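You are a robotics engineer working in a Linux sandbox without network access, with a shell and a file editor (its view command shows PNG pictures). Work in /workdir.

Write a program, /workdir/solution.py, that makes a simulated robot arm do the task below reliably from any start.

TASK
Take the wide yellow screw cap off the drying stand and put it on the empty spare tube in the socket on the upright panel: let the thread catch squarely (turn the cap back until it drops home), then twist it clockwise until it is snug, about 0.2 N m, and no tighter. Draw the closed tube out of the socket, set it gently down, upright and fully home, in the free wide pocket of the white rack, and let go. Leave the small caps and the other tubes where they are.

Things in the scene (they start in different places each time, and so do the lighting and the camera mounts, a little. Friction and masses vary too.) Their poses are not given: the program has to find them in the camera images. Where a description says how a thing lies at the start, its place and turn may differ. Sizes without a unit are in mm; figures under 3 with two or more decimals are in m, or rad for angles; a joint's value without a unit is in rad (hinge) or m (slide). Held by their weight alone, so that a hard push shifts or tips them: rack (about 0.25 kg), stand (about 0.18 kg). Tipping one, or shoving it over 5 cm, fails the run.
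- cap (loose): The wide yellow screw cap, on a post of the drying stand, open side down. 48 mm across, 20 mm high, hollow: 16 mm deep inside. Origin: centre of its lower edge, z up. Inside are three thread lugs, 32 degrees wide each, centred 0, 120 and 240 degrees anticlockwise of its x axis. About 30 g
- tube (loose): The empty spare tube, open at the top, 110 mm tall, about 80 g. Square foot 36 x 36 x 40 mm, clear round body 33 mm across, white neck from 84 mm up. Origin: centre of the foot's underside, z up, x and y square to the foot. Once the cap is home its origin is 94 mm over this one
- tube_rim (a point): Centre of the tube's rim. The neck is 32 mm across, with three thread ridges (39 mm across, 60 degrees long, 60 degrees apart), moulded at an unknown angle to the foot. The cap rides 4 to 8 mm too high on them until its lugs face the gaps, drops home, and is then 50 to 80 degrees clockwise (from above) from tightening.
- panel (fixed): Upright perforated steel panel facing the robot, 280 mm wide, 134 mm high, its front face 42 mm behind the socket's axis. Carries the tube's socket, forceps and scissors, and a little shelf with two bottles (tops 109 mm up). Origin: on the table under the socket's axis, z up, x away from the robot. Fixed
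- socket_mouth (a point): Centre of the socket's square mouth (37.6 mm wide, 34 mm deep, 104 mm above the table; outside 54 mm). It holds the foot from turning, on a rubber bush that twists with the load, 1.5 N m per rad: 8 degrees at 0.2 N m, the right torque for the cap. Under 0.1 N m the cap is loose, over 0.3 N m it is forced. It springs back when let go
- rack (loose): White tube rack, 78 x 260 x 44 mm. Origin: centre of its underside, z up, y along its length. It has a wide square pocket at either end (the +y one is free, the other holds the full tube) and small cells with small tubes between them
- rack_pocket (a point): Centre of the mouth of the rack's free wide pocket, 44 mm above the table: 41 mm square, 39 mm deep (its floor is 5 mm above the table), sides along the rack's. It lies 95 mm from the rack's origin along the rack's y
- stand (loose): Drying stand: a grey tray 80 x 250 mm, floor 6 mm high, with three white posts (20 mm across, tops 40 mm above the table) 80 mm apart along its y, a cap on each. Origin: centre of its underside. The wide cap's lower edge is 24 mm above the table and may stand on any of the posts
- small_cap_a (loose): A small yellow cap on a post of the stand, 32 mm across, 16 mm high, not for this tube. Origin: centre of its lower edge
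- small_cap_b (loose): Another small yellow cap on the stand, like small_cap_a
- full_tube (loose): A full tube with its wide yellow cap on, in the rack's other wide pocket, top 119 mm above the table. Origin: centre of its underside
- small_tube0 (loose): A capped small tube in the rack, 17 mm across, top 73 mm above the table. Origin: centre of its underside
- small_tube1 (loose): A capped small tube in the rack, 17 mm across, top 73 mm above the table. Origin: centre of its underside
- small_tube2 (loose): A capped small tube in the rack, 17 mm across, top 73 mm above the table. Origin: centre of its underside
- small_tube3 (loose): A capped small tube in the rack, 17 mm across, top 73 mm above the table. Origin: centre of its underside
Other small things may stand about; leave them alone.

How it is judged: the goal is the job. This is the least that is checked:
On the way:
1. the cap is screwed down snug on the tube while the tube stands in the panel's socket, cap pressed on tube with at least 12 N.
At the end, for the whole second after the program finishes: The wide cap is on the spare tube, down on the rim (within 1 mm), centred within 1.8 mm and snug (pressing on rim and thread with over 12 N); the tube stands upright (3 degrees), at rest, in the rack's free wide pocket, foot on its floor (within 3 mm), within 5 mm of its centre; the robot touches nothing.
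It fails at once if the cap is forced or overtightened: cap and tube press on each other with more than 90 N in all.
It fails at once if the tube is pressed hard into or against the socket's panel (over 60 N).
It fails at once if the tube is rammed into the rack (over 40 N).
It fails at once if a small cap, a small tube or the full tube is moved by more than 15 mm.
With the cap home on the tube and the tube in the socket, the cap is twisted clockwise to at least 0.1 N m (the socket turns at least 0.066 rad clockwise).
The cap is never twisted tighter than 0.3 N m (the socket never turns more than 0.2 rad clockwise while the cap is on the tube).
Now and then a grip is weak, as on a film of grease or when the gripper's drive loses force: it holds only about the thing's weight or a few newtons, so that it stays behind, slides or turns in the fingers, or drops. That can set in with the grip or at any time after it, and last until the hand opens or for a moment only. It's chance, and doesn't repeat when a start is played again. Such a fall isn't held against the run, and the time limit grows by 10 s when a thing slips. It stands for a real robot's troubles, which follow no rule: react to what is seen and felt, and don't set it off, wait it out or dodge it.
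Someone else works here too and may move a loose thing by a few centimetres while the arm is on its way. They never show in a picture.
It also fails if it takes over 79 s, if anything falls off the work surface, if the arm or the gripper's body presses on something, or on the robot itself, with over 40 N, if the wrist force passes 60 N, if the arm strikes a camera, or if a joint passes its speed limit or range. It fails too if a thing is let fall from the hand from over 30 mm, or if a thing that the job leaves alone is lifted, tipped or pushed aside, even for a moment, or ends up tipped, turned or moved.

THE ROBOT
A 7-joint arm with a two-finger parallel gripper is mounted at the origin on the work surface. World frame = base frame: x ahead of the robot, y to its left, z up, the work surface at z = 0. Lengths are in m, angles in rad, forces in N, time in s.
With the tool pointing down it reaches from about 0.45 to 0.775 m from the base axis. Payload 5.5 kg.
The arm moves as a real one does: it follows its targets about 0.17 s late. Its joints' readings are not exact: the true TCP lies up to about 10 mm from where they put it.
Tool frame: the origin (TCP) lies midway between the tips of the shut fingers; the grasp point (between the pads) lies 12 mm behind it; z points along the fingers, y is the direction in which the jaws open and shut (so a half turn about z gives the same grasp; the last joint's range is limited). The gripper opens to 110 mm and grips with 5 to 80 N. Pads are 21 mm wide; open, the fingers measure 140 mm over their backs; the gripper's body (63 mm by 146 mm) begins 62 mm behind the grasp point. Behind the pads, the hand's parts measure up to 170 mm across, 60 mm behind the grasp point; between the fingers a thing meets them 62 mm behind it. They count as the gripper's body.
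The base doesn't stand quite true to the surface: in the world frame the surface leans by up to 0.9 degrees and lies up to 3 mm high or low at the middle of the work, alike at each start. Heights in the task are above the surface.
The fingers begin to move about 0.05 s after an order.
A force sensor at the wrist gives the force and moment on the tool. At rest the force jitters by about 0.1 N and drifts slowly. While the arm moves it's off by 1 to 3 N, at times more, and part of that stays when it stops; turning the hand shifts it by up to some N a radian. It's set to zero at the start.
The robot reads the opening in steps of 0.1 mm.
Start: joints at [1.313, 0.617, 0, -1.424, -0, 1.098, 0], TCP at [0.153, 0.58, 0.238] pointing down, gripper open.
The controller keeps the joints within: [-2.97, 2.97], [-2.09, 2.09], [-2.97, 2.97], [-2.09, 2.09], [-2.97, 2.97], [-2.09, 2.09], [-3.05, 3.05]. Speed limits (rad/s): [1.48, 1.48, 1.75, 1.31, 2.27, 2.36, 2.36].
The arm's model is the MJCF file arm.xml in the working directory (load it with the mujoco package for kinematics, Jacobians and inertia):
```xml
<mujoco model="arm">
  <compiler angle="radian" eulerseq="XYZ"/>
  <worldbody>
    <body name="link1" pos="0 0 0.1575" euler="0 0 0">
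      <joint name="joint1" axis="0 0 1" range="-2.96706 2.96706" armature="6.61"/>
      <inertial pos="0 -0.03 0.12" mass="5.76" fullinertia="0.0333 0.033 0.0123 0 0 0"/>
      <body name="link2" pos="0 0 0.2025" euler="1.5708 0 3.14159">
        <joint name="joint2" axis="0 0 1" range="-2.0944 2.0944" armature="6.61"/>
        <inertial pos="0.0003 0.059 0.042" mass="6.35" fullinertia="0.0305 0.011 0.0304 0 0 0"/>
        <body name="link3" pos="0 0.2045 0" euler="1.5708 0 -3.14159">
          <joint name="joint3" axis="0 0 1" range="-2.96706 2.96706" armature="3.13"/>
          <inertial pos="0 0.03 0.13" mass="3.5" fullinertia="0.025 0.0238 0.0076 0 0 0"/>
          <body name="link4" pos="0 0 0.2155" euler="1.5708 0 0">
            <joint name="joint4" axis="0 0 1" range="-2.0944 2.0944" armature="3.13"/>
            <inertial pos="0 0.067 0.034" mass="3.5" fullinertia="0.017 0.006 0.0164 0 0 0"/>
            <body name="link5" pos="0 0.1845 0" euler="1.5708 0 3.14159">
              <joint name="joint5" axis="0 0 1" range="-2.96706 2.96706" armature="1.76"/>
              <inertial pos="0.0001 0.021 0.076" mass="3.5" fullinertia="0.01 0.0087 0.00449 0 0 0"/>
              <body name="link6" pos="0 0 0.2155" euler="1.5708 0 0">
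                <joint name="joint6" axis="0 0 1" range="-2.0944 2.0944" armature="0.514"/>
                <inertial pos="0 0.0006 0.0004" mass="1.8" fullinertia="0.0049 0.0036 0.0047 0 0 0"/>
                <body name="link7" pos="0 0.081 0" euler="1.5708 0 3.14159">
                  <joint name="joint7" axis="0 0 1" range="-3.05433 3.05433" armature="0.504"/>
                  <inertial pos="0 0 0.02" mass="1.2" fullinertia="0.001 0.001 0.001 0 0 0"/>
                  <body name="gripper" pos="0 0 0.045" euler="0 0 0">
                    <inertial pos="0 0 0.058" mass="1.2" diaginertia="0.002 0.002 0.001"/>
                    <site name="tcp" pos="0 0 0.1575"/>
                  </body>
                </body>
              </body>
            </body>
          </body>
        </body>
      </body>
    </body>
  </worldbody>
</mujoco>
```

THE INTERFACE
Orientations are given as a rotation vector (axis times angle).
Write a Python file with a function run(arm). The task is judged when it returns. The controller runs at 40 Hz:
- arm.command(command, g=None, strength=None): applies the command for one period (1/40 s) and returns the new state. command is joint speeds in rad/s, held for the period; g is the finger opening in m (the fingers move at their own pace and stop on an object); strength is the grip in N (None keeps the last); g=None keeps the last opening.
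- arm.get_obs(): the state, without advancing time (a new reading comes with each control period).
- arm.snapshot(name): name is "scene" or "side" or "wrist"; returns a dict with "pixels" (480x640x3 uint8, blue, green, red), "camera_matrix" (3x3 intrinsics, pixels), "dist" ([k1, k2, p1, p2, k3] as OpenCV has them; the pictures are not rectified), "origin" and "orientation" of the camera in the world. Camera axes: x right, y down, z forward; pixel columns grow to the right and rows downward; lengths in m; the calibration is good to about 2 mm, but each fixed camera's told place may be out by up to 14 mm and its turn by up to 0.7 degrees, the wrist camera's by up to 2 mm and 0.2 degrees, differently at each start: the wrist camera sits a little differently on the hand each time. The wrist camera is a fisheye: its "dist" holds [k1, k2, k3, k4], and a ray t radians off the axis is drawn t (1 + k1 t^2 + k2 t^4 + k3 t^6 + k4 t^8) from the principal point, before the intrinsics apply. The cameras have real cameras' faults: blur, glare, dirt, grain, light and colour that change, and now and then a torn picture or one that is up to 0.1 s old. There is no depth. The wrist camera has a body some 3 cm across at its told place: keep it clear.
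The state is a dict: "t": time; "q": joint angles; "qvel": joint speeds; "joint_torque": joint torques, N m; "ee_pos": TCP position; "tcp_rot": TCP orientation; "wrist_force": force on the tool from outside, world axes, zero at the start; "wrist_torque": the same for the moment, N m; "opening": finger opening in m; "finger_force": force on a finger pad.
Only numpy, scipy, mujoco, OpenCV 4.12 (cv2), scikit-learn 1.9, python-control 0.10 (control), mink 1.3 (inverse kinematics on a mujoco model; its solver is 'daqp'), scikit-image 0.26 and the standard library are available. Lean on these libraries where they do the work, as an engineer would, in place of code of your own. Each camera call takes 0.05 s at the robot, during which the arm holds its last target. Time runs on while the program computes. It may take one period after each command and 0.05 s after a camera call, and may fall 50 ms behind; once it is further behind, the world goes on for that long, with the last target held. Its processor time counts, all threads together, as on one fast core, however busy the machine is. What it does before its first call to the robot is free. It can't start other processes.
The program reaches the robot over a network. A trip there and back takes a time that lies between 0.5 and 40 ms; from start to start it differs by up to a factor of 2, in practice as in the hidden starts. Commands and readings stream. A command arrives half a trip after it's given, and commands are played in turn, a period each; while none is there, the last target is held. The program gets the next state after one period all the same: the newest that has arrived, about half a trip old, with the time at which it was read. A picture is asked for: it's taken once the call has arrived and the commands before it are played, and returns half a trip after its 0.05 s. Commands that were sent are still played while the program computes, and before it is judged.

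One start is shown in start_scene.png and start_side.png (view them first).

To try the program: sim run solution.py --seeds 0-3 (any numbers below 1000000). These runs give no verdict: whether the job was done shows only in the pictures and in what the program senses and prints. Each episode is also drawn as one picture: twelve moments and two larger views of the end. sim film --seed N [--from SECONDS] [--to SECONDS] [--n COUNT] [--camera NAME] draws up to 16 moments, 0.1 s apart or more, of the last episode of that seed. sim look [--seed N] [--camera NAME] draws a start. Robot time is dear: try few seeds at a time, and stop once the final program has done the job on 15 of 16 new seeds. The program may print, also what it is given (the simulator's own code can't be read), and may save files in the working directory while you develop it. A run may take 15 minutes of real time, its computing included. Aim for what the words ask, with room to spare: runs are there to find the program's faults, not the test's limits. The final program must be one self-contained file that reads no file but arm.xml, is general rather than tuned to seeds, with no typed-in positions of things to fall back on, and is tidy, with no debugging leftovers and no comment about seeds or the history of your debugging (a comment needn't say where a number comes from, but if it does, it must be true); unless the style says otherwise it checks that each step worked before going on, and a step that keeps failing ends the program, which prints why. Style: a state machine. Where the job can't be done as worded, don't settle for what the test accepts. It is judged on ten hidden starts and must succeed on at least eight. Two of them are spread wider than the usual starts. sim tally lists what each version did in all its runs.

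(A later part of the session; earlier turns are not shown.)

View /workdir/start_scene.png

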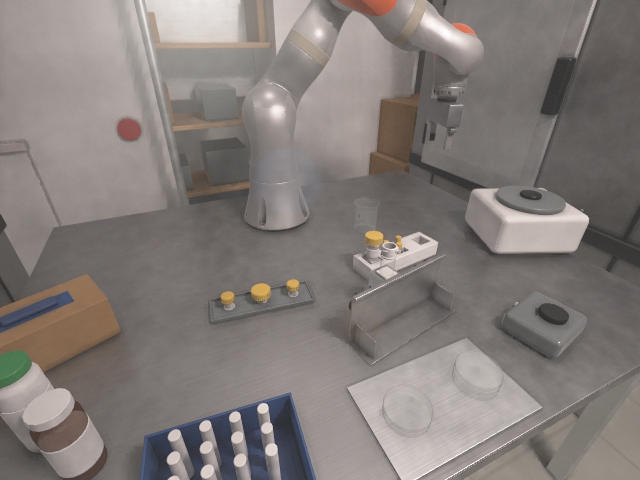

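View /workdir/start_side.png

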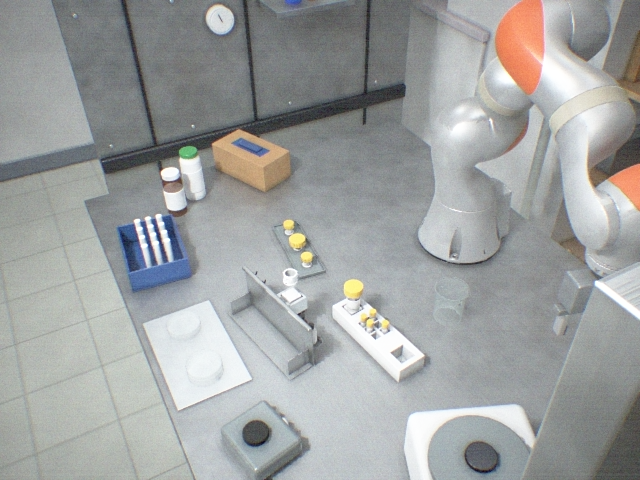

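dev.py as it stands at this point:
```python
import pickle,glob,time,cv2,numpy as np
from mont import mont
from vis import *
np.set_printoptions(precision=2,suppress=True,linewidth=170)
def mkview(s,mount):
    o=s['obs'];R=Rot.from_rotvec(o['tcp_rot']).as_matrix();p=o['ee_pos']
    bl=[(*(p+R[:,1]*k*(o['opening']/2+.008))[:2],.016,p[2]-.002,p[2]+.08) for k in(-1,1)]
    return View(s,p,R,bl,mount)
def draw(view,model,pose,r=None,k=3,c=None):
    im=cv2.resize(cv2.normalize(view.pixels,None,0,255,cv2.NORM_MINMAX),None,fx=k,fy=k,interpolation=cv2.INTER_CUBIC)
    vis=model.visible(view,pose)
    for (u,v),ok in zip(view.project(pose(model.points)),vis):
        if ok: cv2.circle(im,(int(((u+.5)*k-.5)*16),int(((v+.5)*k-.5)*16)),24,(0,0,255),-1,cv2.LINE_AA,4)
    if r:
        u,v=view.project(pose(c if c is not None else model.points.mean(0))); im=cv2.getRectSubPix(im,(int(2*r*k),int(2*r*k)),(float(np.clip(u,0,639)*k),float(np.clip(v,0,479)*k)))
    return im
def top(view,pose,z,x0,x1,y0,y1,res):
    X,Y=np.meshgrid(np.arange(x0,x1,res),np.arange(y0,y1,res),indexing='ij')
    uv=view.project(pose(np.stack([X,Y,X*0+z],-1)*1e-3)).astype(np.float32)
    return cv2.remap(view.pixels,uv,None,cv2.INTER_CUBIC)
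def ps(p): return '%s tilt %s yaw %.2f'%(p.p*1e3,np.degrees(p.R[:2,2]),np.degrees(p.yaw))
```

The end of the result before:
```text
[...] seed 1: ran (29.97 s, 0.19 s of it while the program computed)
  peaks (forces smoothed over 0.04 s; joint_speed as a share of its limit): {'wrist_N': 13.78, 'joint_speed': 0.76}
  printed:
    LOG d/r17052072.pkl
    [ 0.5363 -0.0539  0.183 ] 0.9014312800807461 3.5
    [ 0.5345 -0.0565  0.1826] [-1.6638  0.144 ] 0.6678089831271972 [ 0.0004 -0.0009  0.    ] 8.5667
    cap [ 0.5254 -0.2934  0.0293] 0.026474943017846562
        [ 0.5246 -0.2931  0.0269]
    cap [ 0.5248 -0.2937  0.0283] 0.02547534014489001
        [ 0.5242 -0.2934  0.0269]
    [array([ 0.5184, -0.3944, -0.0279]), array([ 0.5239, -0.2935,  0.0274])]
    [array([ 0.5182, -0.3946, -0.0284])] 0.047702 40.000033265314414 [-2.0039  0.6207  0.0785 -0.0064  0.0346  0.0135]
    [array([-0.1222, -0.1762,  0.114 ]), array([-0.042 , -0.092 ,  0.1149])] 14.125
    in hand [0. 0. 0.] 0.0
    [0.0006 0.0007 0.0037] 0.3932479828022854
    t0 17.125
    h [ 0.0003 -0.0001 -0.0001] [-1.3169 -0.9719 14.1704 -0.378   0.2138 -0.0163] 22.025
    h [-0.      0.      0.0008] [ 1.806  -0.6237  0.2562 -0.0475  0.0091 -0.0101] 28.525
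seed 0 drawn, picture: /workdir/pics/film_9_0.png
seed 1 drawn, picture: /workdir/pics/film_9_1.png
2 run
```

```bash
cd /workdir; cat >> dev.py <<'E'
def load(n): return pickle.load(open('d/r%s.pkl'%n,'rb'))
def plot(log,t0,t1,fn='m2.png'):
    L=[o for c,g,o in log if t0<=o['t']<=t1]; t=np.array([o['t'] for o in L])
    p=np.array([o['ee_pos'] for o in L])*1e3; F=np.array([o['wrist_force'] for o in L]); M=np.array([o['wrist_torque'] for o in L]); q=np.array([o['q'] for o in L])
    rows=[('xy',p[:,:2]-p[len(p)//2,:2]),('z',p[:,2:]),('yaw',np.degrees(q[:,:1]-q[:,6:])),('F',F),('Mz',M[:,2:]),('open',np.array([[o['opening']*1e3,o['finger_force']] for o in L]))]
    H=190;W=1600;im=np.full((H*len(rows),W,3),255,np.uint8)
    for i,(n,y) in enumerate(rows):
        lo,hi=y.min(),y.max()+1e-6
        for v in np.linspace(lo,hi,5):
            yy=int(i*H+H-10-(v-lo)/(hi-lo)*(H-25)); cv2.line(im,(70,yy),(W,yy),(220,220,220)); cv2.putText(im,'%.3f'%v,(0,yy),0,.45,(0,0,0))
        cv2.putText(im,n,(80,i*H+25),0,.6,(0,0,0))
        for k in range(y.shape[1]):
            cv2.polylines(im,[np.c_[70+(t-t[0])/(t[-1]-t[0])*(W-80),i*H+H-10-(y[:,k]-lo)/(hi-lo)*(H-25)].astype(np.int32)],False,[(0,0,220),(0,150,0),(220,0,0)][k],1,cv2.LINE_AA)
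    for s in range(int(t[0])+1,int(t[-1])+1):
        x=int(70+(s-t[0])/(t[-1]-t[0])*(W-80)); cv2.line(im,(x,0),(x,len(im)),(230,230,230)); cv2.putText(im,str(s),(x,12),0,.45,(0,0,0))
    cv2.imwrite(fn,im)
E
cat > t.py <<'E'
from dev import *
S,L=load(17052071);S2,L2=load(17052072)
cv2.imwrite('m.png',mont([s['pixels'] for s in S[-6:]+S2[-3:]],3)); plot(L,20,29); plot(L2,20,29,'m3.png')
E
python t.py
```

View /workdir/m.png

View /workdir/m2.png

View /workdir/m3.png

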